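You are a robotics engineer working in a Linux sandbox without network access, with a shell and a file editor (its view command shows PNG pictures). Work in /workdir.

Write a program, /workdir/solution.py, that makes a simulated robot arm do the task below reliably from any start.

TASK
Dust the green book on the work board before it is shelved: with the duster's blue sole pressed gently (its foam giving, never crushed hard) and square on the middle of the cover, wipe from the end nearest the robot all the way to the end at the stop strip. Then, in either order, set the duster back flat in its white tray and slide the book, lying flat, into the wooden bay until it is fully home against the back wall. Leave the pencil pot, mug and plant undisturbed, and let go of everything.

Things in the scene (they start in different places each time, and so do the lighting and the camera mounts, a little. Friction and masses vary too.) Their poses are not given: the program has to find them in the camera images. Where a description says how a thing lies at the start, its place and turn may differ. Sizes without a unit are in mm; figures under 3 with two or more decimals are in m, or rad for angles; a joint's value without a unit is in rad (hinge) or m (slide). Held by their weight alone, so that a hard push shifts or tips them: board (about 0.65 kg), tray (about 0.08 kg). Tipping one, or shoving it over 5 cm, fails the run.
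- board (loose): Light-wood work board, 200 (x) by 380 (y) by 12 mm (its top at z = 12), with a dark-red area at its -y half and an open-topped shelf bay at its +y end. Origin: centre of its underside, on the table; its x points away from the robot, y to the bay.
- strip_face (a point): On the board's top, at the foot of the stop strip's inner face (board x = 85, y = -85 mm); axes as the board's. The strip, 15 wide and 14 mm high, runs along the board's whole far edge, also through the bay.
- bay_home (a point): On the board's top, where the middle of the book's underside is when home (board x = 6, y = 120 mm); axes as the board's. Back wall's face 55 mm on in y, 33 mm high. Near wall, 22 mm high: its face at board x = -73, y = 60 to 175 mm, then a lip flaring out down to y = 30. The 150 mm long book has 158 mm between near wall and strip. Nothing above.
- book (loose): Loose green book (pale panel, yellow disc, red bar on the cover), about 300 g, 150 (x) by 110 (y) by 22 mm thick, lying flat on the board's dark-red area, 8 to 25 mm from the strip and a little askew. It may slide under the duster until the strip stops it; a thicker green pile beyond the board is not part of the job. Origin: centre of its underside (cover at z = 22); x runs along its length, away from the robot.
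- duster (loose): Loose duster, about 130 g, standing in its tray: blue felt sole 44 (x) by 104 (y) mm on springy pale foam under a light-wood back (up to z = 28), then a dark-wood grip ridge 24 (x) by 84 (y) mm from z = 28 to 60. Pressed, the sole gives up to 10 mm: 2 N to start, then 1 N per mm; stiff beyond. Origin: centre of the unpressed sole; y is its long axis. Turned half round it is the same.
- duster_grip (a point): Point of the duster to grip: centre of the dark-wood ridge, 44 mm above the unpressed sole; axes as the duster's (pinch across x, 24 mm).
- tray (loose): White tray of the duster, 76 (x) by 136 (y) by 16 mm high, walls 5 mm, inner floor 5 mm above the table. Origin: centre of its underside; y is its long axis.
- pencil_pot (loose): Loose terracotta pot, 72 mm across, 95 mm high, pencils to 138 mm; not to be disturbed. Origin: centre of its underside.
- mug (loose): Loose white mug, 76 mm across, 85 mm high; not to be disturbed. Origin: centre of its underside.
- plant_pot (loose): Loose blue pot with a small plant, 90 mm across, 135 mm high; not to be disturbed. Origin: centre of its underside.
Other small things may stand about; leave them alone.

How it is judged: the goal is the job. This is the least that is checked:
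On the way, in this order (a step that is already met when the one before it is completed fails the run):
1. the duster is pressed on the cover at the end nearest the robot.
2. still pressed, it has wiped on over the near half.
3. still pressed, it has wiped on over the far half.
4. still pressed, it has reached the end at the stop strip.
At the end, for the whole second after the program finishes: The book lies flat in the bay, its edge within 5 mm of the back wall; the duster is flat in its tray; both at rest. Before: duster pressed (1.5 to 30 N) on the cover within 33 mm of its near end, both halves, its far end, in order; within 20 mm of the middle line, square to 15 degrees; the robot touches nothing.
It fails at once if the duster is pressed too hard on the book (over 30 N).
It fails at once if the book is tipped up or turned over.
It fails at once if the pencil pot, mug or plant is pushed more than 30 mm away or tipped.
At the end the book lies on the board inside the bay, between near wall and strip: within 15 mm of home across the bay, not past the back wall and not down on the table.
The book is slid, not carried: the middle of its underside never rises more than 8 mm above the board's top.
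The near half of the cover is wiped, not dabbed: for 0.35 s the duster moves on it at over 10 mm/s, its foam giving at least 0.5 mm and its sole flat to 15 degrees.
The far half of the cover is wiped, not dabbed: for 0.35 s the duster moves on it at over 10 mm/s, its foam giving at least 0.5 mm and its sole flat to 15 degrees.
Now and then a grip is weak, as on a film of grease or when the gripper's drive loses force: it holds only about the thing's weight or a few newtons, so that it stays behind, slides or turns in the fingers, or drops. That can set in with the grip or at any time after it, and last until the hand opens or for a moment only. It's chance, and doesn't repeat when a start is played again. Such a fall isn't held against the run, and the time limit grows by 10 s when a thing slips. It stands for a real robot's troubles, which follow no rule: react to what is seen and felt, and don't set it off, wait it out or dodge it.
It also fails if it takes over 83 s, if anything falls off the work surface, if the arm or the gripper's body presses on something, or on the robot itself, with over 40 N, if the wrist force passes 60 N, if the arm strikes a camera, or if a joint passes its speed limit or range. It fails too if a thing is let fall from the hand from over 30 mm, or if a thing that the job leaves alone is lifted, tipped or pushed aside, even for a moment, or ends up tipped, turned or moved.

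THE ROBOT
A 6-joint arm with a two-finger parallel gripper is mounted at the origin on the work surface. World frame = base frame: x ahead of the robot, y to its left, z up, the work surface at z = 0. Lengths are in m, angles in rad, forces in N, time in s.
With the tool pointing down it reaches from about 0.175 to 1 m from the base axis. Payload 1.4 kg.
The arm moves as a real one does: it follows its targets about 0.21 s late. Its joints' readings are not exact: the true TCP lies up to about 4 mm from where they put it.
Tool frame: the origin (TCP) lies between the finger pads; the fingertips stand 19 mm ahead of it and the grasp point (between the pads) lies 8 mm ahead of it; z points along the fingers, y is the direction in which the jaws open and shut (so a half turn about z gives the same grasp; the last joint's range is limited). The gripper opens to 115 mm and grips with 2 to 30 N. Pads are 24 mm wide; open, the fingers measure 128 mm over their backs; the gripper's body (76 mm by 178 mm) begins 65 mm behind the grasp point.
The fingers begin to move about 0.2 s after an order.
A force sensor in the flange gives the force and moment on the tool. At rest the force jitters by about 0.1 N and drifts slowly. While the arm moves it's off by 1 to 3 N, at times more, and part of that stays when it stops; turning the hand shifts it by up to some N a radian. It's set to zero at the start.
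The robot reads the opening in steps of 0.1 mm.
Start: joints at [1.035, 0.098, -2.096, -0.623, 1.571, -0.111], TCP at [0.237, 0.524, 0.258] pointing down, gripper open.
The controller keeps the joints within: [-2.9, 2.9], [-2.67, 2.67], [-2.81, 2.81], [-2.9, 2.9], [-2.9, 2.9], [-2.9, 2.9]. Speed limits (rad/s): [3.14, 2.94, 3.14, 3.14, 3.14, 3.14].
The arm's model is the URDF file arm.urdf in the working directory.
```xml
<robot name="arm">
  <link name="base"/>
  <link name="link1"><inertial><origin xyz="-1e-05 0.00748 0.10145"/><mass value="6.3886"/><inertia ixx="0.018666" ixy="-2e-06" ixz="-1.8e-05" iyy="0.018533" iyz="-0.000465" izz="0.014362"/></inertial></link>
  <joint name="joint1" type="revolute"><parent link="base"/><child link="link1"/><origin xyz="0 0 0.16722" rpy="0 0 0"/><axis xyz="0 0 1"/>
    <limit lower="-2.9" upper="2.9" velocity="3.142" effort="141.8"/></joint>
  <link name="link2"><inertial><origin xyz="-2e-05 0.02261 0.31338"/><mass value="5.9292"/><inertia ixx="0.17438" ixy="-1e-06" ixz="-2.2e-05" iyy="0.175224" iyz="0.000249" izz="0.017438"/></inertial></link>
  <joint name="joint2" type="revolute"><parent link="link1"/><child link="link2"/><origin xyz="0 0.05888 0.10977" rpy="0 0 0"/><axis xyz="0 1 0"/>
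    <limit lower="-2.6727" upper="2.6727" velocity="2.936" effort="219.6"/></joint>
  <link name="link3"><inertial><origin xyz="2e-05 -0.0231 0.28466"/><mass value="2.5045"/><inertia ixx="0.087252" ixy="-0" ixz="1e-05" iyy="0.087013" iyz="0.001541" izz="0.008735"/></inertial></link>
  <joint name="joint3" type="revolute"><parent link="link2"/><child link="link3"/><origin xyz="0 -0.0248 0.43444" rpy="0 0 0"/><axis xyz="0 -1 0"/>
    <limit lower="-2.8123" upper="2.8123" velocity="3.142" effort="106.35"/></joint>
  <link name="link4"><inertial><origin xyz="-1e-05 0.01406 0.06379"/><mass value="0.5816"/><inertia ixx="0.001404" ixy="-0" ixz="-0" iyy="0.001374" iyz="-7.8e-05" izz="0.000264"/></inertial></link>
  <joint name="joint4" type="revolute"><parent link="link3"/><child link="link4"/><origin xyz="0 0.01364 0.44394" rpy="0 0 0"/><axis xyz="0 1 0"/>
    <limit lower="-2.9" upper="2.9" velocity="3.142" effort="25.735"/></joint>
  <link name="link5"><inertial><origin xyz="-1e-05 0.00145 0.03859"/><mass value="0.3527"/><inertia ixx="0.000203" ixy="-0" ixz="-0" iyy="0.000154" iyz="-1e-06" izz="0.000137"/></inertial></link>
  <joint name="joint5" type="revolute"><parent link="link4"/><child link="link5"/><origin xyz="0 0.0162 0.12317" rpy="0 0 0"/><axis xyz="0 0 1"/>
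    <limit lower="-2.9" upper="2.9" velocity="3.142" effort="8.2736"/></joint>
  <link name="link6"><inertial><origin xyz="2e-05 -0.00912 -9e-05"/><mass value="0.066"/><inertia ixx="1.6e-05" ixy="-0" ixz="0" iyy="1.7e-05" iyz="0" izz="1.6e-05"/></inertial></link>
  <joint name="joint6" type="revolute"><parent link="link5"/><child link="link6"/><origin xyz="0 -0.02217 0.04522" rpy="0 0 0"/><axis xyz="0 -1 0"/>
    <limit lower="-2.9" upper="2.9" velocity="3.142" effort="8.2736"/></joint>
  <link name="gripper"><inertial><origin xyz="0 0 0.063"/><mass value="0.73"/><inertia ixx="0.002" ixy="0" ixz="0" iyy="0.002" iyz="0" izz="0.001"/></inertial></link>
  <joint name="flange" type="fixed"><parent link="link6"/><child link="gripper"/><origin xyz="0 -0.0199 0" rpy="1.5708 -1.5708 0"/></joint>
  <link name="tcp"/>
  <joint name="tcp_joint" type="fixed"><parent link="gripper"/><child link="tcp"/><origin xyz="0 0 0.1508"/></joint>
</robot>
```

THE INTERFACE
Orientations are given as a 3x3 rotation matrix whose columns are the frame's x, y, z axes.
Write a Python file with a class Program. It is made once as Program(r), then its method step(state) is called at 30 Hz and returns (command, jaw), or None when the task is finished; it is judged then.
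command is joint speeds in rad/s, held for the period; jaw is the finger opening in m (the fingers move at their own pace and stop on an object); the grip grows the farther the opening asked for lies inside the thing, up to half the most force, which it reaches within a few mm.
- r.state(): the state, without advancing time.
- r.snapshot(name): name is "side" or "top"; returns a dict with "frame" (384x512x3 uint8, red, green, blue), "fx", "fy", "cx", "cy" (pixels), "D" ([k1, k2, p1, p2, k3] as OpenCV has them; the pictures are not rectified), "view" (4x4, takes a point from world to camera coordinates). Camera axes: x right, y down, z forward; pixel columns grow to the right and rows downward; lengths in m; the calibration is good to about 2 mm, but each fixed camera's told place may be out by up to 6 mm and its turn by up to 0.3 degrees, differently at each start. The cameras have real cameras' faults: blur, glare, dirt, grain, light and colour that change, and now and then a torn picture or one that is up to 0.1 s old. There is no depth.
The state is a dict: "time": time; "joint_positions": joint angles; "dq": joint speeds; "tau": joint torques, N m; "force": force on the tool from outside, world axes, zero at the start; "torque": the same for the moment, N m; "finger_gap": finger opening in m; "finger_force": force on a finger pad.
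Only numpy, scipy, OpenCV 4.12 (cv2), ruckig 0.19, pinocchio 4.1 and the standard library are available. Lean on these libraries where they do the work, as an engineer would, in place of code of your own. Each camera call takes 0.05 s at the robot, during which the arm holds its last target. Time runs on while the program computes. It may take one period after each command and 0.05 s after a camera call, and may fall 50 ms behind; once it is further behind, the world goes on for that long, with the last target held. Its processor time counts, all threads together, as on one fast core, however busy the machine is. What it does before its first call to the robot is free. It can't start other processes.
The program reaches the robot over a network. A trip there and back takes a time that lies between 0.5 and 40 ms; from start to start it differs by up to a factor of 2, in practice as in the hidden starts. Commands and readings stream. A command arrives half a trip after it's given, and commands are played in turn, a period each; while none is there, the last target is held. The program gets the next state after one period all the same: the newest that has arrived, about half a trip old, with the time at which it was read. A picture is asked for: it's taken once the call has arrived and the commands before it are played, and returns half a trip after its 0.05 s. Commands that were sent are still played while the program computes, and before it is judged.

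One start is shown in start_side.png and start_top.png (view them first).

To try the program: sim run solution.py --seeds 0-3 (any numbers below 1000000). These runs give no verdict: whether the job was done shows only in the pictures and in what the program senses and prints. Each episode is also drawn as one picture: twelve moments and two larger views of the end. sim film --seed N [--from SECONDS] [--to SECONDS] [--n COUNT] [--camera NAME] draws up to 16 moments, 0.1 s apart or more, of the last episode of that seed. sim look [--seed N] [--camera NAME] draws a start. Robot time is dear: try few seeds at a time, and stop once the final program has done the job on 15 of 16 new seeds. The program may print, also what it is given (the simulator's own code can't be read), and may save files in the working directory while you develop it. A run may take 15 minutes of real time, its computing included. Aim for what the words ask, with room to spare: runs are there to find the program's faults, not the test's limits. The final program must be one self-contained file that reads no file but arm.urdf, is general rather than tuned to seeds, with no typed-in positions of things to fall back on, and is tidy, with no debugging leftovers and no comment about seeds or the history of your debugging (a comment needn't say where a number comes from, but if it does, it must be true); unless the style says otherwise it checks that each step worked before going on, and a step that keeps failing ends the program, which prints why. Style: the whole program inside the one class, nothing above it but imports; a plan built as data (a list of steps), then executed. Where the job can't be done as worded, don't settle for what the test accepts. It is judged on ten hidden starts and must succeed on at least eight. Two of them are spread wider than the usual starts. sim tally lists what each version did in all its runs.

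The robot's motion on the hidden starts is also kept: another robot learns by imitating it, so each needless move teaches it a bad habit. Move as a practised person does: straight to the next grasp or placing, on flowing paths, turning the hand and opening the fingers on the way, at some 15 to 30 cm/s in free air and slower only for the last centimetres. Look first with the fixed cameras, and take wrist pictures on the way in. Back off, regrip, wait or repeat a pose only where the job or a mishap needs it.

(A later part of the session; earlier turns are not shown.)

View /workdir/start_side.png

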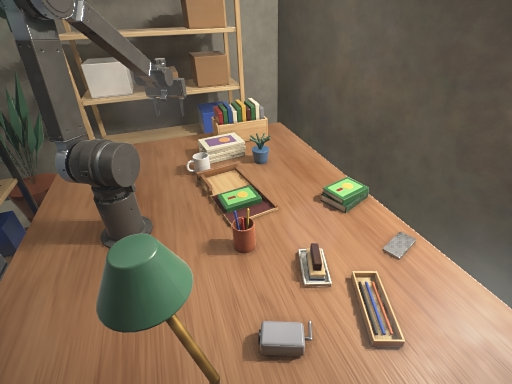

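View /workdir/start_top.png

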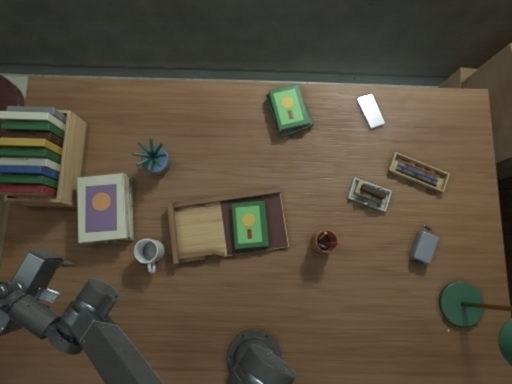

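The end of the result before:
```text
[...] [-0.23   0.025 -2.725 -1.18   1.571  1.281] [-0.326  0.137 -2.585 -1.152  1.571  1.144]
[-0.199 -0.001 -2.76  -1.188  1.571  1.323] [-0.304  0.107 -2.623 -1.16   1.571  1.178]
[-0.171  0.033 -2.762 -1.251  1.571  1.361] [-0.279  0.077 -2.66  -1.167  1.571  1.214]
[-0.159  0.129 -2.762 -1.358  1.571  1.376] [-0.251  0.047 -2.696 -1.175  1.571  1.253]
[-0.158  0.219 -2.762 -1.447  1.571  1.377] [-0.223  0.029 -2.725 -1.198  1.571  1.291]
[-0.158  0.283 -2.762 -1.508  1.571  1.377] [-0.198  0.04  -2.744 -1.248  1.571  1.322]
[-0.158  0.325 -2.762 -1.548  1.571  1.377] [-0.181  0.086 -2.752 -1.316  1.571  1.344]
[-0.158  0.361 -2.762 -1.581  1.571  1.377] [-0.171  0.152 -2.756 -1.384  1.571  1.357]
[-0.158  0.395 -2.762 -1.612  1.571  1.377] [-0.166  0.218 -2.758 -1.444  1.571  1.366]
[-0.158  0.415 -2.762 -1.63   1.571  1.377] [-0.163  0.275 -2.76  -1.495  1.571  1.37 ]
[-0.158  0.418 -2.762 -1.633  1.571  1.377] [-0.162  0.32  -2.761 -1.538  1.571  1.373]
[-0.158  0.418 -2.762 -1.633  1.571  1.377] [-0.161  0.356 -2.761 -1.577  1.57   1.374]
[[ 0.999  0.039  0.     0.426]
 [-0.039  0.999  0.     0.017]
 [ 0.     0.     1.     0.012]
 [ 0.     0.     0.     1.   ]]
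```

```bash
cd /workdir; python3 - <<'E'
from solution import *
P=Program(None);P.arm.lowerPositionLimit[2]=-3.2
for z in(.03,.075,.11,.2):
  row=[]
  for r in (.38,.36,.35,.34,.33,.32,.30,.28,.26):
    q=np.array([-.158,.3,-2.6,-1.4,1.571,1.37])
    for lean in range(40,-1,-1):
        T=P.frame(np.array([r,0,z,-np.pi/2,0,0]));T=P.nudge(T,[0,0,0,0,np.radians(lean),0])
        for _ in range(6):q=P.inverse(T,q)
        if q[2]<-2.775:lean+=1;break
    row.append((r,lean,round(float(q[4]),2)))
  print(z,row)
E
```

```text
0.03 [(0.38, 0, 1.57), (0.36, 0, 1.57), (0.35, 0, 1.57), (0.34, 0, 1.57), (0.33, 0, 1.57), (0.32, 3, 1.56), (0.3, 9, 1.54), (0.28, 15, 1.52), (0.26, 20, 1.51)]
0.075 [(0.38, 0, 1.57), (0.36, 0, 1.57), (0.35, 0, 1.57), (0.34, 0, 1.57), (0.33, 2, 1.57), (0.32, 5, 1.56), (0.3, 10, 1.54), (0.28, 14, 1.53), (0.26, 19, 1.51)]
0.11 [(0.38, 0, 1.57), (0.36, 0, 1.57), (0.35, 0, 1.57), (0.34, 0, 1.57), (0.33, 1, 1.57), (0.32, 3, 1.56), (0.3, 8, 1.55), (0.28, 12, 1.53), (0.26, 16, 1.52)]
0.2 [(0.38, 0, 1.57), (0.36, 0, 1.57), (0.35, 0, 1.57), (0.34, 0, 1.57), (0.33, 0, 1.57), (0.32, 0, 1.57), (0.3, 0, 1.57), (0.28, 0, 1.57), (0.26, 3, 1.56)]
```

```bash
cd /workdir; python3 - <<'E'
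from ed import Ed
e=Ed()
e.meth('frame','''
    def frame(self, pose):
        """A hand pose as a matrix. Low down near the base the elbow would fold too far, so there the hand leans out."""
        T = self.pose(*pose[:4])
        radius = np.hypot(*pose[:2])
        inside = max(0.352 - radius, 0)
        lean = 5 * inside ** 2 / (inside + 0.012) * np.clip((0.24 - pose[2]) / 0.1, 0, 1)
        outwards = pin.exp3(np.array([-pose[1], pose[0], 0]) * lean / radius)
        T[:3, :3] = outwards @ T[:3, :3] @ pin.exp3(np.array([pose[4], pose[5], 0.0])) @ self.DOWN
        return T
''')
e.rep("lowerPositionLimit + 0.05, self.arm.upperPositionLimit - 0.05","lowerPositionLimit + 0.03, self.arm.upperPositionLimit - 0.03")
e.rep('''        if (yield from self.travel(path, self.FREE, 0.012, 0.07, self.bumped)):
            raise self.Mishap("the fingers came down on something")
        yield from self.wait(0.1)
''','''        yield from self.descend(path, opening)
''')
e.rep("grasp, width, self.jaw = self.first","grasp, width, opening = self.first")
e.rep('''        free = self.goal[:3].copy()

        def landed():
            if np.linalg.norm(self.hand[:3, 3] - free) > 0.02:
                self.jaw = opening
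            return self.bumped()

        if (yield from self.travel(path, self.FREE, 0.012, 0.08, landed)):
            raise self.Mishap("the fingers came down on something")
        yield from self.wait(0.1)
''','''        yield from self.descend(path, opening)
''')
e.rep('''    def bumped(self):
        return self.steady_force(2)[2] - np.median(self.forces[-15:], 0)[2] > 7

''','')
e.rep('''    def ease(self''','''    def descend(self, path, opening):
        """Follow a path down beside a thing with the empty hand, setting the fingers once under way."""
        def bumped():
            if np.linalg.norm(self.hand[:3, 3] - path[0, :3]) > 0.02:
                self.jaw = opening
            return self.forces[-1][2] - np.median(self.forces[-15:], 0)[2] > 8

        yield from self.travel(path, self.FREE, 0.012, 0.07, bumped)
        yield from self.wait(0.4, lambda: self.halted or bumped() or np.linalg.norm(self.hand[:3, 3] - self.goal[:3]) < 0.005)
        if self.halted or bumped():
            yield from self.ease(np.r_[self.hand[:3, 3] + (0, 0, 0.01), self.goal[3:]], 0.1)
            raise self.Mishap("the fingers came down on something")

    def ease(self''')
e.rep("self.BOARD_TOP + 0.007 + self.FINGERTIP","self.BOARD_TOP + 0.008 + self.FINGERTIP")
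e.meth('locate_duster','''
    def locate_duster(self, near):
        """Find the duster wherever it came to rest near a point: in its tray, on the book, the board or the table."""
        cams = self.look()
        scene = {name: T for name, T in self.scene.items() if name != "duster"}
        guesses = [scene["tray"] @ self.pose(0, 0, self.TRAY_FLOOR)]
        for roll in (0, np.pi / 2):
            lying = self.nudge(self.pose(0, 0, 0.015 + 0.014 * roll), (0, 0, 0, 0, roll, 0))
            turns = np.radians(np.arange(-90, 270 if roll else 90, 15))
            hits = [hit for backdrop in (self.TABLE, self.MAT, self.PANEL)
                    for hit in self.search(cams[0], {"duster": lying}, near, 0.13, turns, backdrop)]
            guesses += [hit[1]["duster"] for hit in self.distinct(hits, "duster", 4)]
        options = []
        for duster in guesses:
            for blurs in ((2, 1.5), (1, 1)):
                duster = self.settled(cams[0], scene, duster)
                duster = self.fit(cams, {**scene, "duster": duster}, ["duster"], blurs=blurs, recolour=False)["duster"]
            option = {**scene, "duster": self.settled(cams[0], scene, duster)}
            options.append((sum(self.likeness(cam, option, ["duster"], blur=1.0) for cam in cams), option))
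        print([round(o[0], 2) for o in options])
        score, scene = self.best(options)
        if score < 0.4:
            raise self.Mishap("the duster is not to be seen")
        self.scene = self.fit(cams, scene, ["tray", "duster"], blurs=(1, 0, 0))

    def settled(self, top, scene, duster):
        """The duster lowered, along the top camera's line of sight, to rest on whatever lies under it."""
        up = np.argmax(np.abs(duster[2, :3]))
        level = duster.copy()
        level[:3, :3] = pin.Quaternion.FromTwoVectors(duster[:3, up] * np.sign(duster[2, up]), np.array([0, 0, 1.0])).matrix() @ duster[:3, :3]
        spread = np.linspace(-1, 1, 9)
        under = [(a * 0.019, b * 0.049, 0) if up == 2 else (-0.022 * np.sign(duster[2, 0]), b * 0.049, 0.014 + a * 0.011)
                 for a in spread[::2] for b in spread]
        under = self.apply(level, under)
        heights = np.zeros(len(under))
        for name in ("board", "book", "tray"):
            points = self.apply(np.linalg.inv(scene[name]), under)[:, None, :2]
            low, high = self.corners[name].min(1), self.corners[name].max(1)
            over = np.all((points > low[:, :2]) & (points < high[:, :2]), axis=2)
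            heights = np.maximum(heights, np.max(over * (high[:, 2] + scene[name][2, 3]), axis=1))
        middle = under.mean(0)
        plane = np.c_[under[:, :2] - middle[:2], np.ones(len(under))]
        slope_x, slope_y, height = linprog((0, 0, 1), -plane, -heights, bounds=[(-0.7, 0.7)] * 2 + [(0, None)]).x
        rest = self.pose(*middle[:2], height) @ self.nudge(np.eye(4), (0, 0, 0, np.arctan(slope_y), -np.arctan(slope_x), 0))
        rest = rest @ self.pose(*-middle) @ level
        was, now = (self.apply(T, (0, 0, 0.04)) for T in (duster, rest))
        return self.pose(*(self.unproject(top, self.project(top, was), now[2]) - now)) @ rest
''')
e.rep("TABLE, MAT = (150, 112, 88), (88, 60, 64)","TABLE, MAT, PANEL = (150, 112, 88), (88, 60, 64), (140, 208, 143)")
e.rep("22.2, (140, 208, 143))","22.2, self.PANEL)")
e.save()
E
python3 mkdev.py; sim run dev.py --seeds 3 --film;python3 tab.py 78552 13.9 26 2 | cut -c1-150; python3 shots.py 78552
```

View /workdir/z.png

```text
seed 3: ran (30.96 s, 1.41 s of it while the program computed)
  peaks (forces smoothed over 0.04 s; joint_speed as a share of its limit): {'wrist_N': 6.52, 'joint_speed': 0.28}
  printed:
    21.9 s, slide the book home: the book stuck 22 mm short of the wall
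    [1.02, -0.11, 0.01, 1.02, 0.49, 0.16, 0.23, 0.26, 0.25]
    Done at 28.6 s.
    LOG 78552
seed 3 drawn, picture: /workdir/pics/film_54_3.png
1 run
13.95 [ 461.8 -125.3  100.0] [ 514.6 -178.0  100.3] [  -1.9   -4.3   -0.1] [  -7.7    1.7   -1.5]  12  50.5  0.0 square_book/reach_behind/descend/t
14.02 [ 447.7 -111.2  100.0] [ 500.9 -164.4  101.1] [  -2.6   -3.6    0.5] [  -7.3    1.6   -0.8]  12  41.8  0.0 square_book/reach_behind/descend/t
14.08 [ 433.7  -97.0  100.0] [ 487.0 -150.5  101.3] [  -3.6   -3.7    0.0] [  -6.2    2.3   -1.0]  12  31.6  0.0 square_book/reach_behind/descend/t
14.15 [ 419.6  -82.9  100.0] [ 473.1 -136.5  101.4] [  -3.1   -4.4    0.1] [  -6.3    1.9   -1.3]  12  21.1  0.0 square_book/reach_behind/descend/t
14.22 [ 405.5  -68.8  100.0] [ 459.2 -122.4  101.4] [  -1.7   -4.2   -0.7] [  -6.8    1.5   -0.8]  12  14.3  0.0 square_book/reach_behind/descend/t
14.28 [ 391.4  -54.7  100.0] [ 445.2 -108.3  101.5] [  -0.7   -3.8   -0.4] [  -7.9    1.5   -1.0]  12  12.5  0.0 square_book/reach_behind/descend/t
14.35 [ 377.3  -40.6  100.0] [ 431.2  -94.1  101.5] [  -0.9   -4.3   -1.1] [  -6.7    2.3   -0.5]  12  12.1  0.0 square_book/reach_behind/descend/t
14.42 [ 363.2  -26.5  100.0] [ 417.2  -79.9  101.5] [  -1.6   -3.8   -0.0] [  -7.5    2.8   -0.8]  12  12.0  0.0 square_book/reach_behind/descend/t
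14.48 [ 349.1  -12.4  100.0] [ 403.1  -65.7  101.5] [  -1.5   -3.6   -1.6] [  -6.3    2.9   -1.1]  12  12.0  0.0 square_book/reach_behind/descend/t
14.55 [ 335.4    1.4   96.6] [ 389.0  -51.5  101.4] [  -2.1   -4.3   -0.7] [  -7.6    3.1   -1.3]  12  12.0  0.0 square_book/reach_behind/descend/t
14.62 [ 326.1   10.7   83.6] [ 374.8  -37.2  101.2] [  -1.4   -5.4   -0.5] [  -7.5    3.4   -0.8]  12  12.0  0.0 square_book/reach_behind/descend/t
14.68 [ 323.7   13.1   68.3] [ 360.1  -23.0   99.9] [  -3.0   -4.5   -0.2] [  -4.9    5.2   -0.7]  12  12.0  0.0 square_book/reach_behind/descend/t
14.75 [ 323.6   13.2   56.6] [ 348.1  -10.2   97.2] [  -2.8   -2.0    0.0] [  -3.0    7.2   -1.0]  12  12.0  0.0 square_book/reach_behind/descend/t
14.82 [ 323.6   13.2   48.7] [ 340.7   -0.9   91.7] [  -3.0   -3.8    1.0] [  -3.2    4.5   -1.0]  12  12.0  0.0 square_book/reach_behind/descend/t
14.88 [ 323.6   13.2   43.5] [ 336.1    5.0   82.4] [  -3.3   -3.6    1.1] [  -2.9    1.3   -1.5]  12  12.0  0.0 square_book/reach_behind/descend/t
14.95 [ 323.6   13.2   38.9] [ 331.8    8.5   70.6] [  -2.3   -3.1   -0.2] [  -3.8   -0.4   -1.3]  12  12.0  0.0 square_book/reach_behind/descend/t
15.02 [ 323.6   13.2   34.3] [ 328.1   10.5   59.5] [  -3.1   -4.7   -1.0] [  -5.8   -0.5   -1.1]  12  12.0  0.0 square_book/reach_behind/descend/t
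15.08 [ 323.6   13.2   31.5] [ 325.8   11.5   51.0] [  -2.9   -4.6   -0.4] [  -5.3   -1.3   -0.8]  12  12.0  0.0 square_book/reach_behind/descend/t
15.15 [ 323.6   13.2   31.0] [ 324.7   12.0   44.7] [  -1.4   -3.3    0.9] [  -7.0   -2.4   -0.4]  12  12.0  0.0 square_book/reach_behind/descend/t
15.22 [ 323.6   13.2   31.0] [ 323.9   12.3   39.6] [  -2.5   -4.0    0.2] [  -7.2   -2.9    0.1]  12  12.0  0.0 square_book/reach_behind/descend/w
15.28 [ 323.6   13.2   31.0] [ 323.2   12.5   35.9] [  -2.5   -4.0   -0.5] [  -6.5   -2.3   -1.0]  12  12.0  0.0 square_book/push
15.35 [ 324.8   13.2   31.0] [ 323.2   12.6   33.7] [  -2.1   -3.7   -0.5] [  -6.7   -1.6   -0.0]  12  12.0  0.0 square_book/push
15.42 [ 327.4   13.3   31.1] [ 323.7   12.7   33.0] [  -1.9   -3.8   -0.2] [  -6.6   -2.4   -0.5]  12  12.0  0.0 square_book/push
15.48 [ 330.1   13.4   31.1] [ 324.7   12.7   33.0] [  -2.1   -3.8   -0.5] [  -5.9   -1.9   -0.5]  12  12.0  0.0 square_book/push
15.55 [ 332.7   13.5   31.2] [ 326.3   12.8   33.3] [  -2.0   -3.9   -0.9] [  -6.1   -1.7   -1.2]  12  12.0  0.0 square_book/push
15.62 [ 335.4   13.6   31.2] [ 328.1   12.9   33.2] [  -2.1   -3.3    0.3] [  -5.6   -0.9   -1.6]  12  12.0  0.0 square_book/push
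15.68 [ 338.1   13.7   31.3] [ 330.0   13.1   32.8] [  -1.8   -3.7   -0.4] [  -6.6   -0.8   -1.1]  12  12.0  0.0 square_book/push
15.75 [ 340.7   13.8   31.3] [ 332.0   13.3   32.2] [  -1.9   -4.0   -0.3] [  -5.7   -0.9   -2.0]  12  12.0  0.0 square_book/push
15.82 [ 343.4   13.9   31.4] [ 334.1   13.4   31.8] [  -2.9   -4.1   -0.4] [  -6.8   -0.4   -0.6]  12  12.0  0.0 square_book/push
15.88 [ 346.1   14.0   31.5] [ 336.5   13.6   31.5] [  -2.8   -4.1   -0.6] [  -6.2    1.4   -1.4]  12  12.0  0.0 square_book/push
15.95 [ 348.7   14.1   31.5] [ 338.6   13.6   31.3] [  -4.5   -4.3    1.6] [ -15.0   39.0   -3.9]  12  12.0  1.2 square_book/push
16.02 [ 350.8   14.2   31.5] [ 341.0   13.8   31.2] [  -5.1   -4.9   -0.4] [ -12.2   35.5   -3.5]  12  12.0  1.0 square_book/push
16.08 [ 353.1   14.2   31.6] [ 343.6   13.9   31.2] [  -4.5   -3.9   -2.2] [  -9.6   29.9   -3.6]  12  12.0  0.8 square_book/push
16.15 [ 355.4   14.3   31.6] [ 346.3   14.0   31.2] [  -3.9   -4.0   -1.5] [  -9.2   26.2   -3.5]  12  12.0  0.6 square_book/push
16.22 [ 356.8   14.4   31.7] [ 348.8   14.1   31.3] [  -3.7   -4.1   -0.8] [  -9.0   25.8   -2.9]  12  12.0  0.6 square_book/push
16.28 [ 358.0   14.4   31.7] [ 351.3   14.2   31.5] [  -3.5   -4.3   -0.9] [  -8.4   25.9   -3.1]  12  12.0  0.6 square_book/push
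16.35 [ 359.2   14.5   31.7] [ 353.9   14.2   32.0] [  -3.6   -4.2   -1.7] [  -8.5   24.2   -3.1]  12  12.0  0.5 square_book/push
16.42 [ 360.4   14.5   31.7] [ 356.0   14.2   32.4] [  -4.7   -4.3   -1.0] [  -9.6   24.8   -2.9]  12  12.0  0.5 square_book/push
16.48 [ 361.6   14.5   31.8] [ 357.5   14.3   32.4] [  -3.7   -4.1   -1.8] [  -9.1   25.2   -3.0]  12  12.0  0.5 square_book/push
16.55 [ 362.8   14.6   31.8] [ 358.7   14.3   32.4] [  -3.9   -4.1   -1.6] [  -9.7   27.0   -3.4]  12  12.0  0.6 square_book/push
16.62 [ 363.1   14.6   31.8] [ 359.8   14.4   32.3] [  -4.4   -3.8   -0.8] [ -10.6   31.1   -3.3]  12  12.0  0.7 square_book/push
16.68 [ 363.1   14.6   31.8] [ 360.9   14.4   32.3] [  -5.5   -5.0    0.5] [ -25.8   51.2   -5.6]  12  12.0  1.4 square_book/push/wait
16.75 [ 361.3   14.5   31.8] [ 361.9   14.4   32.3] [  -5.3   -5.2    0.2] [ -24.9   48.0   -6.2]  12  12.0  1.3 square_book/push/ease
16.82 [ 357.7   14.4   31.8] [ 362.6   14.4   32.3] [  -5.9   -5.1    0.3] [ -25.4   48.9   -5.3]  12  12.0  1.3 square_book/push/ease
16.88 [ 355.9   14.3   31.8] [ 362.8   14.4   32.3] [  -5.1   -4.8   -0.3] [ -21.6   37.6   -5.0]  12  12.0  1.0 shelve_book/reach_behind/descend/t
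16.95 [ 355.9   14.3   33.1] [ 362.5   14.6   32.4] [  -2.9   -3.3   -0.4] [  -5.8    2.1   -2.2]  12  12.0  0.0 shelve_book/reach_behind/descend/t
17.02 [ 355.9   14.3   37.8] [ 360.8   14.8   32.4] [  -1.8   -3.6    0.0] [  -6.5    2.2   -1.3]  12  12.0  0.0 shelve_book/reach_behind/descend/t
17.08 [ 356.3   14.1   46.4] [ 358.1   14.9   32.0] [  -1.7   -3.3   -0.1] [  -7.5    4.3   -0.8]  12  12.0  0.0 shelve_book/reach_behind/descend/t
17.15 [ 360.1   11.0   57.8] [ 356.2   15.0   32.6] [  -1.4   -3.5   -1.0] [  -6.1    2.7   -0.6]  12  12.0  0.0 shelve_book/reach_behind/descend/t
17.22 [ 371.1    2.3   66.2] [ 355.0   14.9   35.4] [  -1.7   -3.4   -0.9] [  -5.1    3.3    0.4]  12  12.0  0.0 shelve_book/reach_behind/descend/t
17.28 [ 386.1   -9.7   68.0] [ 355.3   14.0   41.2] [  -2.1   -4.0   -2.7] [  -4.1    4.9   -1.3]  12  12.0  0.0 shelve_book/reach_behind/descend/t
17.35 [ 401.7  -22.1   68.0] [ 358.6   11.2   49.3] [  -2.9   -3.5   -0.9] [  -2.4    9.1   -1.3]  12  12.0  0.0 shelve_book/reach_behind/descend/t
17.42 [ 417.4  -34.5   68.0] [ 367.1    5.3   57.9] [  -3.2   -4.3   -0.8] [  -3.0    9.8   -1.0]  80  12.0  0.0 shelve_book/reach_behind/descend/t
17.48 [ 432.1  -46.3   67.6] [ 379.7   -3.3   64.3] [  -2.3   -3.3   -0.9] [  -4.0    6.8   -0.9]  80  12.0  0.0 shelve_book/reach_behind/descend/t
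17.55 [ 443.8  -55.6   63.3] [ 393.8  -13.7   67.7] [  -3.3   -3.7   -0.1] [  -5.0    4.2   -1.7]  80  12.0  0.0 shelve_book/reach_behind/descend/t
17.62 [ 450.4  -60.8   55.6] [ 408.3  -24.8   69.1] [  -2.7   -2.7    0.3] [  -6.4    2.7   -1.5]  80  12.7  0.0 shelve_book/reach_behind/descend/t
17.68 [ 452.7  -62.7   48.5] [ 422.4  -35.9   69.0] [  -0.9   -3.7    1.0] [  -6.5    1.6   -2.2]  80  19.6  0.0 shelve_book/reach_behind/descend/t
17.75 [ 453.3  -63.2   43.4] [ 434.8  -45.6   66.9] [  -0.9   -4.5    0.5] [  -8.9   -1.8   -2.2]  80  29.3  0.0 shelve_book/reach_behind/descend/t
17.82 [ 453.5  -63.3   38.7] [ 443.3  -52.8   61.8] [  -1.6   -3.3    0.1] [  -9.5   -2.0   -1.1]  80  39.6  0.0 shelve_book/reach_behind/descend/t
17.88 [ 453.5  -63.3   34.2] [ 448.2  -57.4   55.5] [  -2.3   -3.9   -0.8] [  -8.4    0.7   -1.7]  80  50.2  0.0 shelve_book/reach_behind/descend/t
17.95 [ 453.5  -63.3   31.5] [ 450.4  -59.9   49.2] [  -2.5   -3.7   -0.5] [  -8.5    1.5   -1.3]  80  60.7  0.0 shelve_book/reach_behind/descend/t
18.02 [ 453.5  -63.3   31.0] [ 451.4  -61.2   43.6] [  -2.4   -4.7    0.1] [  -7.4    2.5   -1.0]  80  71.4  0.0 shelve_book/reach_behind/descend/t
18.08 [ 453.5  -63.3   31.0] [ 452.0  -61.9   39.0] [  -2.1   -3.6   -0.0] [  -6.8    2.2   -1.0]  80  77.9  0.0 shelve_book/reach_behind/descend/w
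18.15 [ 453.5  -63.2   31.0] [ 452.2  -62.2   35.4] [  -1.5   -4.7    0.1] [  -7.7    1.9   -0.9]  80  79.4  0.0 shelve_book/push
18.22 [ 453.4  -62.0   31.0] [ 452.5  -62.5   33.3] [  -1.3   -4.6    0.1] [  -8.2    2.4   -0.4]  80  79.9  0.0 shelve_book/push
18.28 [ 453.3  -59.4   31.1] [ 453.0  -62.7   32.6] [  -1.7   -4.1    0.0] [  -8.1    2.7   -0.7]  80  80.0  0.0 shelve_book/push
18.35 [ 453.3  -56.8   31.1] [ 453.4  -62.8   32.5] [  -1.7   -3.8    0.4] [  -8.2    1.8   -1.0]  80  80.0  0.0 shelve_book/push
18.42 [ 453.2  -54.1   31.2] [ 453.8  -62.4   32.6] [  -2.3   -4.4   -0.0] [  -8.8    2.9   -1.5]  80  80.0  0.0 shelve_book/push
18.48 [ 453.1  -51.4   31.2] [ 454.1  -61.0   32.7] [  -1.9   -4.1   -0.4] [  -8.5    2.8   -0.8]  80  80.0  0.0 shelve_book/push
18.55 [ 453.0  -48.8   31.3] [ 454.4  -58.9   32.7] [  -1.5   -3.9   -0.8] [  -8.0    2.5   -1.7]  80  80.0  0.0 shelve_book/push
18.62 [ 452.9  -46.1   31.3] [ 454.4  -56.4   32.6] [  -1.4   -3.6   -0.5] [  -6.1    1.8   -0.6]  80  80.0  0.0 shelve_book/push
18.68 [ 452.8  -43.4   31.4] [ 454.1  -53.6   32.3] [  -2.3   -3.6   -0.9] [  -6.3    3.3   -1.8]  80  80.0  0.0 shelve_book/push
18.75 [ 452.7  -40.8   31.5] [ 453.7  -50.8   32.0] [  -2.3   -4.2   -1.0] [  -7.2    3.1   -1.5]  80  80.0  0.0 shelve_book/push
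18.82 [ 452.6  -38.1   31.5] [ 453.3  -48.1   31.8] [  -1.8   -4.2   -0.8] [  -7.1    2.1   -0.4]  80  80.0  0.0 shelve_book/push
18.88 [ 452.5  -35.4   31.6] [ 453.3  -45.7   31.8] [  -1.5   -5.3   -0.7] [ -32.2   -6.3   -8.2]  80  80.0  0.7 shelve_book/push
18.95 [ 452.6  -31.4   31.6] [ 453.3  -43.1   31.8] [  -1.2   -5.8    0.1] [ -36.2  -12.7   -9.5]  80  80.0  0.8 shelve_book/push
19.02 [ 452.3  -25.0   31.8] [ 453.2  -40.5   31.7] [  -2.4   -6.8    1.9] [ -54.0    2.4   -0.1]  80  80.0  1.4 shelve_book/push
19.08 [ 452.1  -17.6   31.9] [ 453.1  -37.5   31.7] [  -2.0   -7.1    1.5] [ -51.8   -0.6   -1.2]  80  80.0  1.3 shelve_book/push
19.15 [ 451.8  -10.3   32.1] [ 452.9  -33.5   31.7] [  -1.7   -6.5   -0.4] [ -44.1   -4.2   -1.4]  80  80.0  1.0 shelve_book/push
19.22 [ 451.6   -3.0   32.2] [ 452.5  -28.0   31.7] [  -2.4   -6.2   -0.3] [ -36.7   -6.1   -1.5]  80  80.0  0.8 shelve_book/push
19.28 [ 451.3    4.3   32.4] [ 452.1  -21.7   31.8] [  -2.2   -6.4   -0.7] [ -35.2   -3.3   -0.7]  80  80.0  0.7 shelve_book/push
19.35 [ 451.1   11.7   32.5] [ 451.8  -14.8   31.9] [  -2.7   -6.1   -1.5] [ -30.1    2.3   -1.0]  80  80.0  0.6 shelve_book/push
19.42 [ 450.8   19.0   32.6] [ 451.5   -7.7   32.0] [  -2.1   -6.3   -1.5] [ -29.0    2.0   -0.7]  80  80.0  0.6 shelve_book/push
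19.48 [ 450.5   26.3   32.8] [ 451.4   -0.5   32.2] [  -1.8   -6.1   -2.6] [ -29.6    2.6   -0.1]  80  80.0  0.6 shelve_book/push
19.55 [ 450.3   33.7   32.9] [ 451.3    6.7   32.5] [  -0.7   -5.2   -1.8] [ -29.9    2.6   -1.7]  80  80.0  0.6 shelve_book/push
19.62 [ 450.0   41.0   33.1] [ 451.2   13.9   32.8] [  -1.9   -5.6   -1.6] [ -29.5    1.2   -0.7]  80  80.0  0.6 shelve_book/push
19.68 [ 449.8   48.3   33.2] [ 451.1   21.1   33.0] [  -1.5   -4.6   -1.1] [ -29.2    0.7   -0.3]  80  80.0  0.6 shelve_book/push
19.75 [ 449.5   55.6   33.4] [ 450.8   28.4   33.2] [  -1.8   -5.7   -1.1] [ -29.1    1.4   -1.1]  80  80.0  0.6 shelve_book/push
19.82 [ 449.2   63.0   33.5] [ 450.2   35.7   33.3] [  -1.2   -6.6   -0.8] [ -30.5   -0.9   -1.2]  80  80.0  0.7 shelve_book/push
19.88 [ 449.0   70.3   33.7] [ 449.8   43.0   33.3] [  -2.2   -4.9   -1.6] [ -29.8    1.8   -0.8]  80  80.0  0.6 shelve_book/push
19.95 [ 448.7   77.6   33.8] [ 449.5   50.3   33.4] [  -3.3   -5.3   -1.9] [ -28.3    3.2   -1.3]  80  80.0  0.6 shelve_book/push
20.02 [ 448.5   85.0   34.0] [ 449.5   57.6   33.7] [  -2.6   -5.1   -1.6] [ -29.5    2.6   -0.8]  80  80.0  0.6 shelve_book/push
20.08 [ 448.2   92.3   34.0] [ 449.4   64.9   33.9] [  -2.2   -5.0   -2.0] [ -28.1    1.7   -1.0]  80  80.0  0.6 shelve_book/push
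20.15 [ 448.0   99.6   34.0] [ 449.3   72.2   34.1] [  -2.9   -6.2   -2.2] [ -29.4    2.8   -0.3]  80  80.0  0.6 shelve_book/push
20.22 [ 447.7  106.9   34.0] [ 449.2   79.6   34.4] [  -2.5   -4.9   -2.5] [ -28.6    2.4   -1.0]  80  80.0  0.6 shelve_book/push
20.28 [ 447.4  114.3   34.0] [ 449.0   86.9   34.8] [  -2.3   -5.5   -2.5] [ -29.5    2.8   -0.7]  80  80.0  0.6 shelve_book/push
20.35 [ 447.2  121.6   34.0] [ 449.0   94.2   35.1] [  -2.8   -4.7   -2.3] [ -29.1    2.9   -1.9]  80  80.0  0.6 shelve_book/push
20.42 [ 446.9  128.9   34.0] [ 448.7  101.6   35.1] [  -2.2   -6.0   -2.4] [ -30.1    2.8   -1.0]  80  80.0  0.6 shelve_book/push
20.48 [ 446.7  136.3   34.0] [ 448.6  108.9   35.1] [  -2.2   -6.4    0.4] [ -40.0    3.6   -0.6]  80  80.0  0.9 shelve_book/push
20.55 [ 446.4  143.6   34.0] [ 448.4  116.2   35.1] [  -1.6   -7.0    1.9] [ -48.2    4.3    0.1]  80  80.0  1.2 shelve_book/push
20.62 [ 446.2  149.9   34.0] [ 448.3  123.4   35.0] [  -1.7   -6.9    1.9] [ -53.1    2.0   -0.7]  80  80.0  1.3 shelve_book/push
20.68 [ 446.1  152.7   34.0] [ 448.0  130.7   35.0] [  -2.5   -7.9    2.5] [ -55.5    1.1   -0.1]  80  80.0  1.4 shelve_book/push
20.75 [ 446.3  147.6   34.0] [ 447.7  137.8   34.9] [  -2.6   -7.6    2.5] [ -51.0    0.3   -1.5]  80  80.0  1.3 shelve_book/push/ease
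20.82 [ 446.6  137.1   34.0] [ 447.4  143.8   34.8] [  -2.0   -6.4    2.1] [ -45.3   -0.5   -2.6]  80  80.0  1.2 shelve_book/push/ease
20.88 [ 446.8  131.7   34.0] [ 447.2  146.9   34.7] [  -1.4   -4.9    1.6] [ -34.4   -4.3   -3.0]  80  80.0  1.0 shelve_book/travel
20.95 [ 446.9  130.5   34.0] [ 447.0  145.8   34.4] [  -1.2   -3.2    0.3] [  -1.2    1.1   -1.8]  80  80.0  0.0 shelve_book/travel
21.02 [ 447.0  125.8   34.0] [ 446.5  141.4   33.6] [  -2.6   -2.6   -1.4] [  -6.3    3.1   -1.5]  80  80.0  0.0 shelve_book/travel
21.08 [ 447.3  117.2   34.0] [ 446.1  136.8   33.2] [  -3.1   -3.6   -0.4] [  -7.0    4.2   -1.4]  80  80.0  0.0 shelve_book/travel
21.15 [ 447.8  104.6   34.0] [ 446.2  132.6   33.3] [  -2.3   -3.2   -0.2] [  -5.0    3.3   -1.5]  80  80.0  0.0 shelve_book/travel
21.22 [ 448.3   89.4   35.2] [ 446.8  127.5   33.6] [  -2.1   -2.4   -0.4] [  -3.2    3.8   -1.8]  80  80.0  0.0 shelve_book/travel
21.28 [ 448.8   74.8   41.5] [ 447.6  120.1   34.0] [  -2.7   -2.4   -0.2] [  -2.7    3.0   -1.3]  80  80.0  0.0 shelve_book/travel
21.35 [ 449.2   65.3   54.1] [ 448.0  109.9   34.3] [  -2.2   -2.6   -1.4] [  -3.3    2.4   -0.8]  80  80.0  0.0 shelve_book/travel
21.42 [ 449.3   62.1   68.8] [ 448.2   97.6   35.6] [  -2.1   -2.7   -0.5] [  -6.0    1.6   -0.8]  80  80.0  0.0 shelve_book/travel
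21.48 [ 449.3   61.8   80.8] [ 447.6   85.3   39.3] [  -1.0   -2.7   -1.7] [  -8.7    3.0   -0.7]  80  80.0  0.0 shelve_book/travel
21.55 [ 449.3   61.8   88.9] [ 447.4   75.4   47.1] [  -3.8   -3.6   -1.4] [ -10.9    3.5   -1.1]  80  80.0  0.0 shelve_book/travel
21.62 [ 449.3   61.8   93.0] [ 448.1   68.9   58.5] [  -2.5   -4.5   -1.5] [  -9.5    2.7   -1.1]  80  80.0  0.0 shelve_book/travel
21.68 [ 449.3   61.8   94.0] [ 449.5   65.2   70.8] [  -2.2   -3.8    0.4] [  -8.1    2.8   -0.5]  80  80.0  0.0 shelve_book/travel
21.75 [ 449.3   61.8   94.0] [ 450.8   63.3   81.4] [  -3.1   -3.5    0.0] [  -7.5    3.8   -1.7]  80  80.0  0.0 shelve_book/wait
21.82 [ 449.3   61.8   94.0] [ 451.4   62.3   88.7] [  -1.9   -3.8    0.5] [  -7.5    2.6   -1.5]  80  80.0  0.0 shelve_book/wait
21.88 [ 449.3   61.8   94.4] [ 451.2   61.9   92.3] [  -1.5   -3.5   -0.6] [  -6.2    2.6   -1.2]  80  80.0  0.0 resquare_book/refind_book/travel
21.95 [ 449.3   61.8   97.1] [ 450.5   61.8   93.1] [  -2.3   -4.0   -0.4] [  -6.5    3.3   -1.7]  80  80.0  0.0 resquare_book/refind_book/travel
22.02 [ 449.3   61.8  103.8] [ 449.5   61.8   92.8] [  -2.0   -3.3   -1.4] [  -5.5    3.0   -1.0]  80  80.0  0.0 resquare_book/refind_book/travel
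22.08 [ 449.3   61.8  114.4] [ 448.7   61.8   92.8] [  -1.8   -3.9   -1.5] [  -5.7    2.4   -0.9]  80  80.0  0.0 resquare_book/refind_book/travel
22.15 [ 449.3   61.8  129.0] [ 447.7   61.8   94.4] [  -1.7   -4.4   -1.5] [  -6.7    1.3   -1.0]  80  80.0  0.0 resquare_book/refind_book/travel
22.22 [ 449.3   61.8  147.3] [ 446.9   61.8   98.9] [  -2.5   -3.9   -2.0] [  -6.2    2.4   -0.7]  80  80.0  0.0 resquare_book/refind_book/travel
22.28 [ 449.9   60.1  167.0] [ 446.7   61.8  107.0] [  -2.6   -3.0   -0.9] [  -5.7    2.5   -1.0]  80  80.0  0.0 resquare_book/refind_book/travel
22.35 [ 452.8   52.1  184.9] [ 446.9   61.8  118.7] [  -3.6   -2.9   -1.0] [  -7.0    3.0   -1.7]  80  80.0  0.0 resquare_book/refind_book/travel
22.42 [ 458.3   36.8  196.2] [ 447.6   61.4  133.9] [  -2.7   -3.7   -0.6] [  -3.9    3.2   -1.0]  80  80.0  0.0 resquare_book/refind_book/travel
22.48 [ 465.0   18.4  199.8] [ 449.4   59.1  151.5] [  -4.0   -3.3    1.2] [  -1.7    5.3   -1.8]  80  80.0  0.0 resquare_book/refind_book/travel
22.55 [ 471.8   -0.4  200.0] [ 453.0   53.0  169.3] [  -1.8   -3.4    0.3] [   1.1    5.2   -1.8]  80  80.0  0.0 resquare_book/refind_book/travel
22.62 [ 478.7  -19.2  200.0] [ 458.2   42.5  184.1] [  -2.1   -2.9    1.0] [  -1.9    4.7   -0.9]  80  80.0  0.0 resquare_book/refind_book/travel
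22.68 [ 485.5  -38.1  200.0] [ 463.9   28.5  193.5] [  -2.3   -4.2    1.8] [  -3.5    3.6   -1.1]  80  80.0  0.0 resquare_book/refind_book/travel
22.75 [ 492.3  -56.9  200.0] [ 469.5   12.3  197.9] [  -0.6   -2.6    0.1] [  -4.5    3.8   -1.0]  80  80.0  0.0 resquare_book/refind_book/travel
22.82 [ 499.1  -75.7  200.0] [ 475.2   -5.1  199.7] [  -2.2   -4.4    0.3] [  -5.2    3.6   -0.9]  80  80.0  0.0 resquare_book/refind_book/travel
22.88 [ 505.9  -94.5  200.0] [ 481.3  -23.1  200.2] [  -3.1   -3.2   -0.5] [  -4.7    3.7   -1.7]  80  80.0  0.0 resquare_book/refind_book/travel
22.95 [ 512.7 -113.4  200.0] [ 487.7  -41.5  200.3] [  -2.2   -4.1    1.5] [  -5.7    3.5   -1.7]  80  80.0  0.0 resquare_book/refind_book/travel
23.02 [ 519.6 -132.2  200.0] [ 494.3  -60.1  200.4] [  -0.9   -3.4   -1.2] [  -5.6    3.2   -1.9]  80  80.0  0.0 resquare_book/refind_book/travel
23.08 [ 526.4 -151.0  200.0] [ 501.1  -78.7  200.5] [  -3.3   -2.7   -0.8] [  -6.2    3.4   -2.2]  80  80.0  0.0 resquare_book/refind_book/travel
23.15 [ 533.0 -169.3  200.0] [ 507.8  -97.5  200.5] [  -1.0   -3.7   -0.6] [  -6.0    3.0   -1.1]  80  80.0  0.0 resquare_book/refind_book/travel
23.22 [ 538.8 -185.2  200.0] [ 514.6 -116.3  200.6] [  -1.5   -3.7    0.2] [  -5.6    3.2   -1.0]  80  80.0  0.0 resquare_book/refind_book/travel
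23.28 [ 543.2 -197.4  200.0] [ 521.4 -134.9  200.6] [  -1.4   -3.5   -0.5] [  -6.6    2.6   -1.5]  80  80.0  0.0 resquare_book/refind_book/travel
23.35 [ 546.3 -205.9  200.0] [ 528.0 -153.0  200.6] [  -1.4   -4.5   -0.3] [  -8.0    2.8   -1.8]  80  80.0  0.0 resquare_book/refind_book/travel
23.42 [ 548.0 -210.5  200.0] [ 533.9 -169.5  200.5] [  -1.2   -4.2   -0.7] [  -8.4    1.2   -1.6]  80  80.0  0.0 resquare_book/refind_book/travel
23.48 [ 548.5 -212.0  200.0] [ 538.8 -183.5  200.3] [  -1.8   -2.9   -0.8] [  -9.5    1.4   -1.1]  80  80.0  0.0 resquare_book/refind_book/travel
23.55 [ 548.5 -212.0  200.0] [ 542.6 -194.4  200.1] [  -1.3   -3.9    0.2] [ -10.9    1.9   -1.3]  80  80.0  0.0 resquare_book/refind_book/travel
23.62 [ 548.5 -212.0  200.0] [ 545.1 -201.8  200.0] [  -1.4   -3.6   -0.3] [  -9.3    0.9   -1.0]  80  80.0  0.0 resquare_book/refind_book/wait
23.68 [ 548.5 -212.0  200.0] [ 546.5 -206.1  200.0] [  -2.2   -3.8   -0.5] [  -9.2    2.5   -1.4]  80  80.0  0.0 resquare_book/refind_book/wait
23.75 [ 548.5 -212.0  200.0] [ 547.1 -208.4  200.1] [  -2.3   -3.3   -0.5] [  -7.0    3.3   -1.5]  80  80.0  0.0 resquare_book/refind_book/wait
23.82 [ 548.5 -212.0  200.0] [ 547.5 -209.5  200.4] [  -2.4   -2.9   -0.3] [  -6.3    3.4   -2.0]  80  80.0  0.0 resquare_book/refind_book/wait
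24.10 [ 548.4 -211.7  199.9] [ 548.5 -211.4  200.8] [  -2.3   -3.4   -0.1] [  -6.3    3.0   -1.0]  80  80.0  0.0 shelve_book/reach_behind/descend/t
24.17 [ 547.6 -209.1  199.2] [ 548.5 -211.6  200.6] [  -2.1   -3.8   -0.6] [  -6.3    3.1   -1.5]  80  80.0  0.0 shelve_book/reach_behind/descend/t
24.23 [ 545.8 -203.0  197.4] [ 548.5 -211.7  200.5] [  -2.5   -3.1   -0.5] [  -5.1    3.5   -1.4]  80  80.0  0.0 shelve_book/reach_behind/descend/t
24.30 [ 542.9 -193.2  194.6] [ 548.5 -211.6  200.5] [  -2.7   -3.4   -0.0] [  -7.7    3.3   -1.0]  80  80.0  0.0 shelve_book/reach_behind/descend/t
24.37 [ 539.0 -179.7  190.7] [ 548.1 -209.9  199.6] [  -2.0   -4.3   -0.1] [ -10.2    1.5   -1.4]  80  80.0  0.0 shelve_book/reach_behind/descend/t
24.43 [ 534.0 -162.8  185.8] [ 546.8 -205.3  197.9] [  -2.6   -5.5    0.3] [ -11.4    1.1   -0.3]  80  80.0  0.0 shelve_book/reach_behind/descend/t
24.50 [ 528.6 -144.4  180.5] [ 544.3 -197.2  195.3] [  -2.3   -4.6    0.8] [ -11.4    1.3   -1.2]  80  80.0  0.0 shelve_book/reach_behind/descend/t
24.57 [ 523.2 -125.9  175.2] [ 540.9 -185.6  192.0] [  -2.5   -4.2    0.5] [ -10.4    1.1   -1.1]  80  80.0  0.0 shelve_book/reach_behind/descend/t
24.63 [ 517.7 -107.4  169.9] [ 536.7 -171.2  188.1] [  -1.9   -4.9   -0.1] [ -10.0    2.0   -0.8]  80  80.0  0.0 shelve_book/reach_behind/descend/t
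24.70 [ 512.3  -88.9  164.5] [ 532.0 -155.0  183.5] [  -0.1   -6.5    0.5] [  -9.3    2.0   -1.5]  80  80.0  0.0 shelve_book/reach_behind/descend/t
24.77 [ 506.8  -70.4  159.2] [ 527.0 -137.7  178.6] [  -1.3   -5.2   -0.5] [  -7.9    2.8   -0.8]  80  80.0  0.0 shelve_book/reach_behind/descend/t
24.83 [ 501.4  -52.0  153.9] [ 521.9 -119.8  173.6] [  -2.0   -4.1   -0.9] [  -7.6    3.3   -1.0]  80  80.0  0.0 shelve_book/reach_behind/descend/t
24.90 [ 496.0  -33.5  148.5] [ 516.6 -101.7  168.4] [  -1.4   -4.2    0.4] [  -7.4    2.3   -1.0]  80  80.0  0.0 shelve_book/reach_behind/descend/t
24.97 [ 490.5  -15.0  143.2] [ 511.2  -83.3  163.1] [  -2.2   -2.8    0.0] [  -7.0    3.1   -1.1]  80  80.0  0.0 shelve_book/reach_behind/descend/t
25.03 [ 485.1    3.5  137.9] [ 505.8  -65.0  157.8] [  -0.8   -3.6    0.6] [  -7.2    3.1   -1.0]  80  80.0  0.0 shelve_book/reach_behind/descend/t
25.10 [ 479.6   22.0  132.6] [ 500.4  -46.5  152.5] [  -1.7   -3.1   -0.1] [  -7.0    3.5   -1.9]  80  80.0  0.0 shelve_book/reach_behind/descend/t
25.17 [ 474.2   40.5  127.2] [ 495.0  -28.1  147.5] [  -1.0   -3.5   -0.7] [  -7.2    3.5   -1.2]  80  80.0  0.0 shelve_book/reach_behind/descend/t
25.23 [ 468.8   59.0  121.9] [ 489.8   -9.7  142.7] [  -1.3   -3.4   -1.0] [  -7.3    2.2   -1.7]  80  80.0  0.0 shelve_book/reach_behind/descend/t
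25.30 [ 463.3   77.4  116.3] [ 484.5    8.7  137.7] [  -1.4   -5.0    0.5] [  -7.4    3.5   -0.4]  80  80.0  0.0 shelve_book/reach_behind/descend/t
25.37 [ 458.1   95.2  108.9] [ 479.1   27.2  132.5] [  -1.1   -4.1    0.6] [  -6.7    2.4   -0.7]  80  80.0  0.0 shelve_book/reach_behind/descend/t
25.43 [ 453.3  111.5   98.5] [ 473.7   45.6  127.1] [  -2.1   -3.8    0.5] [  -7.3    3.9   -1.1]  80  80.0  0.0 shelve_book/reach_behind/descend/t
25.50 [ 449.5  124.3   84.7] [ 468.5   63.8  121.5] [  -2.5   -4.7   -0.4] [  -5.7    4.5   -0.9]  80  80.0  0.0 shelve_book/reach_behind/descend/t
25.57 [ 447.4  131.5   70.2] [ 463.7   81.6  114.9] [  -1.8   -3.2    1.1] [  -4.6    4.1   -0.9]  80  80.0  0.0 shelve_book/reach_behind/descend/t
25.63 [ 446.6  134.3   58.2] [ 459.4   97.9  106.4] [  -1.3   -4.1    0.6] [  -3.3    4.2   -1.9]  80  80.0  0.0 shelve_book/reach_behind/descend/t
25.70 [ 446.4  135.0   49.8] [ 455.5  111.5   95.3] [  -2.2   -4.6    0.2] [  -3.2    4.4   -1.3]  80  80.0  0.0 shelve_book/reach_behind/descend/t
25.77 [ 446.4  135.0   44.3] [ 452.1  121.4   82.5] [  -2.1   -2.9    0.5] [  -1.8    4.1   -1.1]  80  80.0  0.0 shelve_book/reach_behind/descend/t
25.83 [ 446.4  135.0   39.6] [ 449.2  127.7   69.8] [  -1.7   -4.1    0.3] [  -4.9    2.8   -0.5]  80  80.0  0.0 shelve_book/reach_behind/descend/t
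25.90 [ 446.4  135.0   35.0] [ 447.0  131.2   59.0] [  -2.0   -4.3    0.1] [  -5.6    3.7   -1.6]  80  80.0  0.0 shelve_book/reach_behind/descend/t
25.97 [ 446.4  135.0   31.8] [ 445.4  133.1   50.7] [  -1.2   -3.9   -2.0] [  -4.8    3.8   -1.0]  80  80.0  0.0 shelve_book/reach_behind/descend/t
board [437.1 104.3   1.9] book [-13.3 -86.8  -3.6] duster [0. 0. 0.]
board [437.6 104.4   2. ] book [ 6.  97.7  0. ] duster [0. 0. 0.]
board [440.5 104.2   1.7] book [  6. 120.   0.] duster [0. 0. 0.]
board [442.8 111.3   1.1] book [  2.4 117.6  -0.2] duster [0. 0. 0.]
board [442.8 111.3   1.1] book [  2.4 117.6  -0.2] duster [0. 0. 0.]
board [442.8 111.3   1.1] book [  2.4 117.6  -0.2] duster [ 6.2  2.8 -1. ]
```

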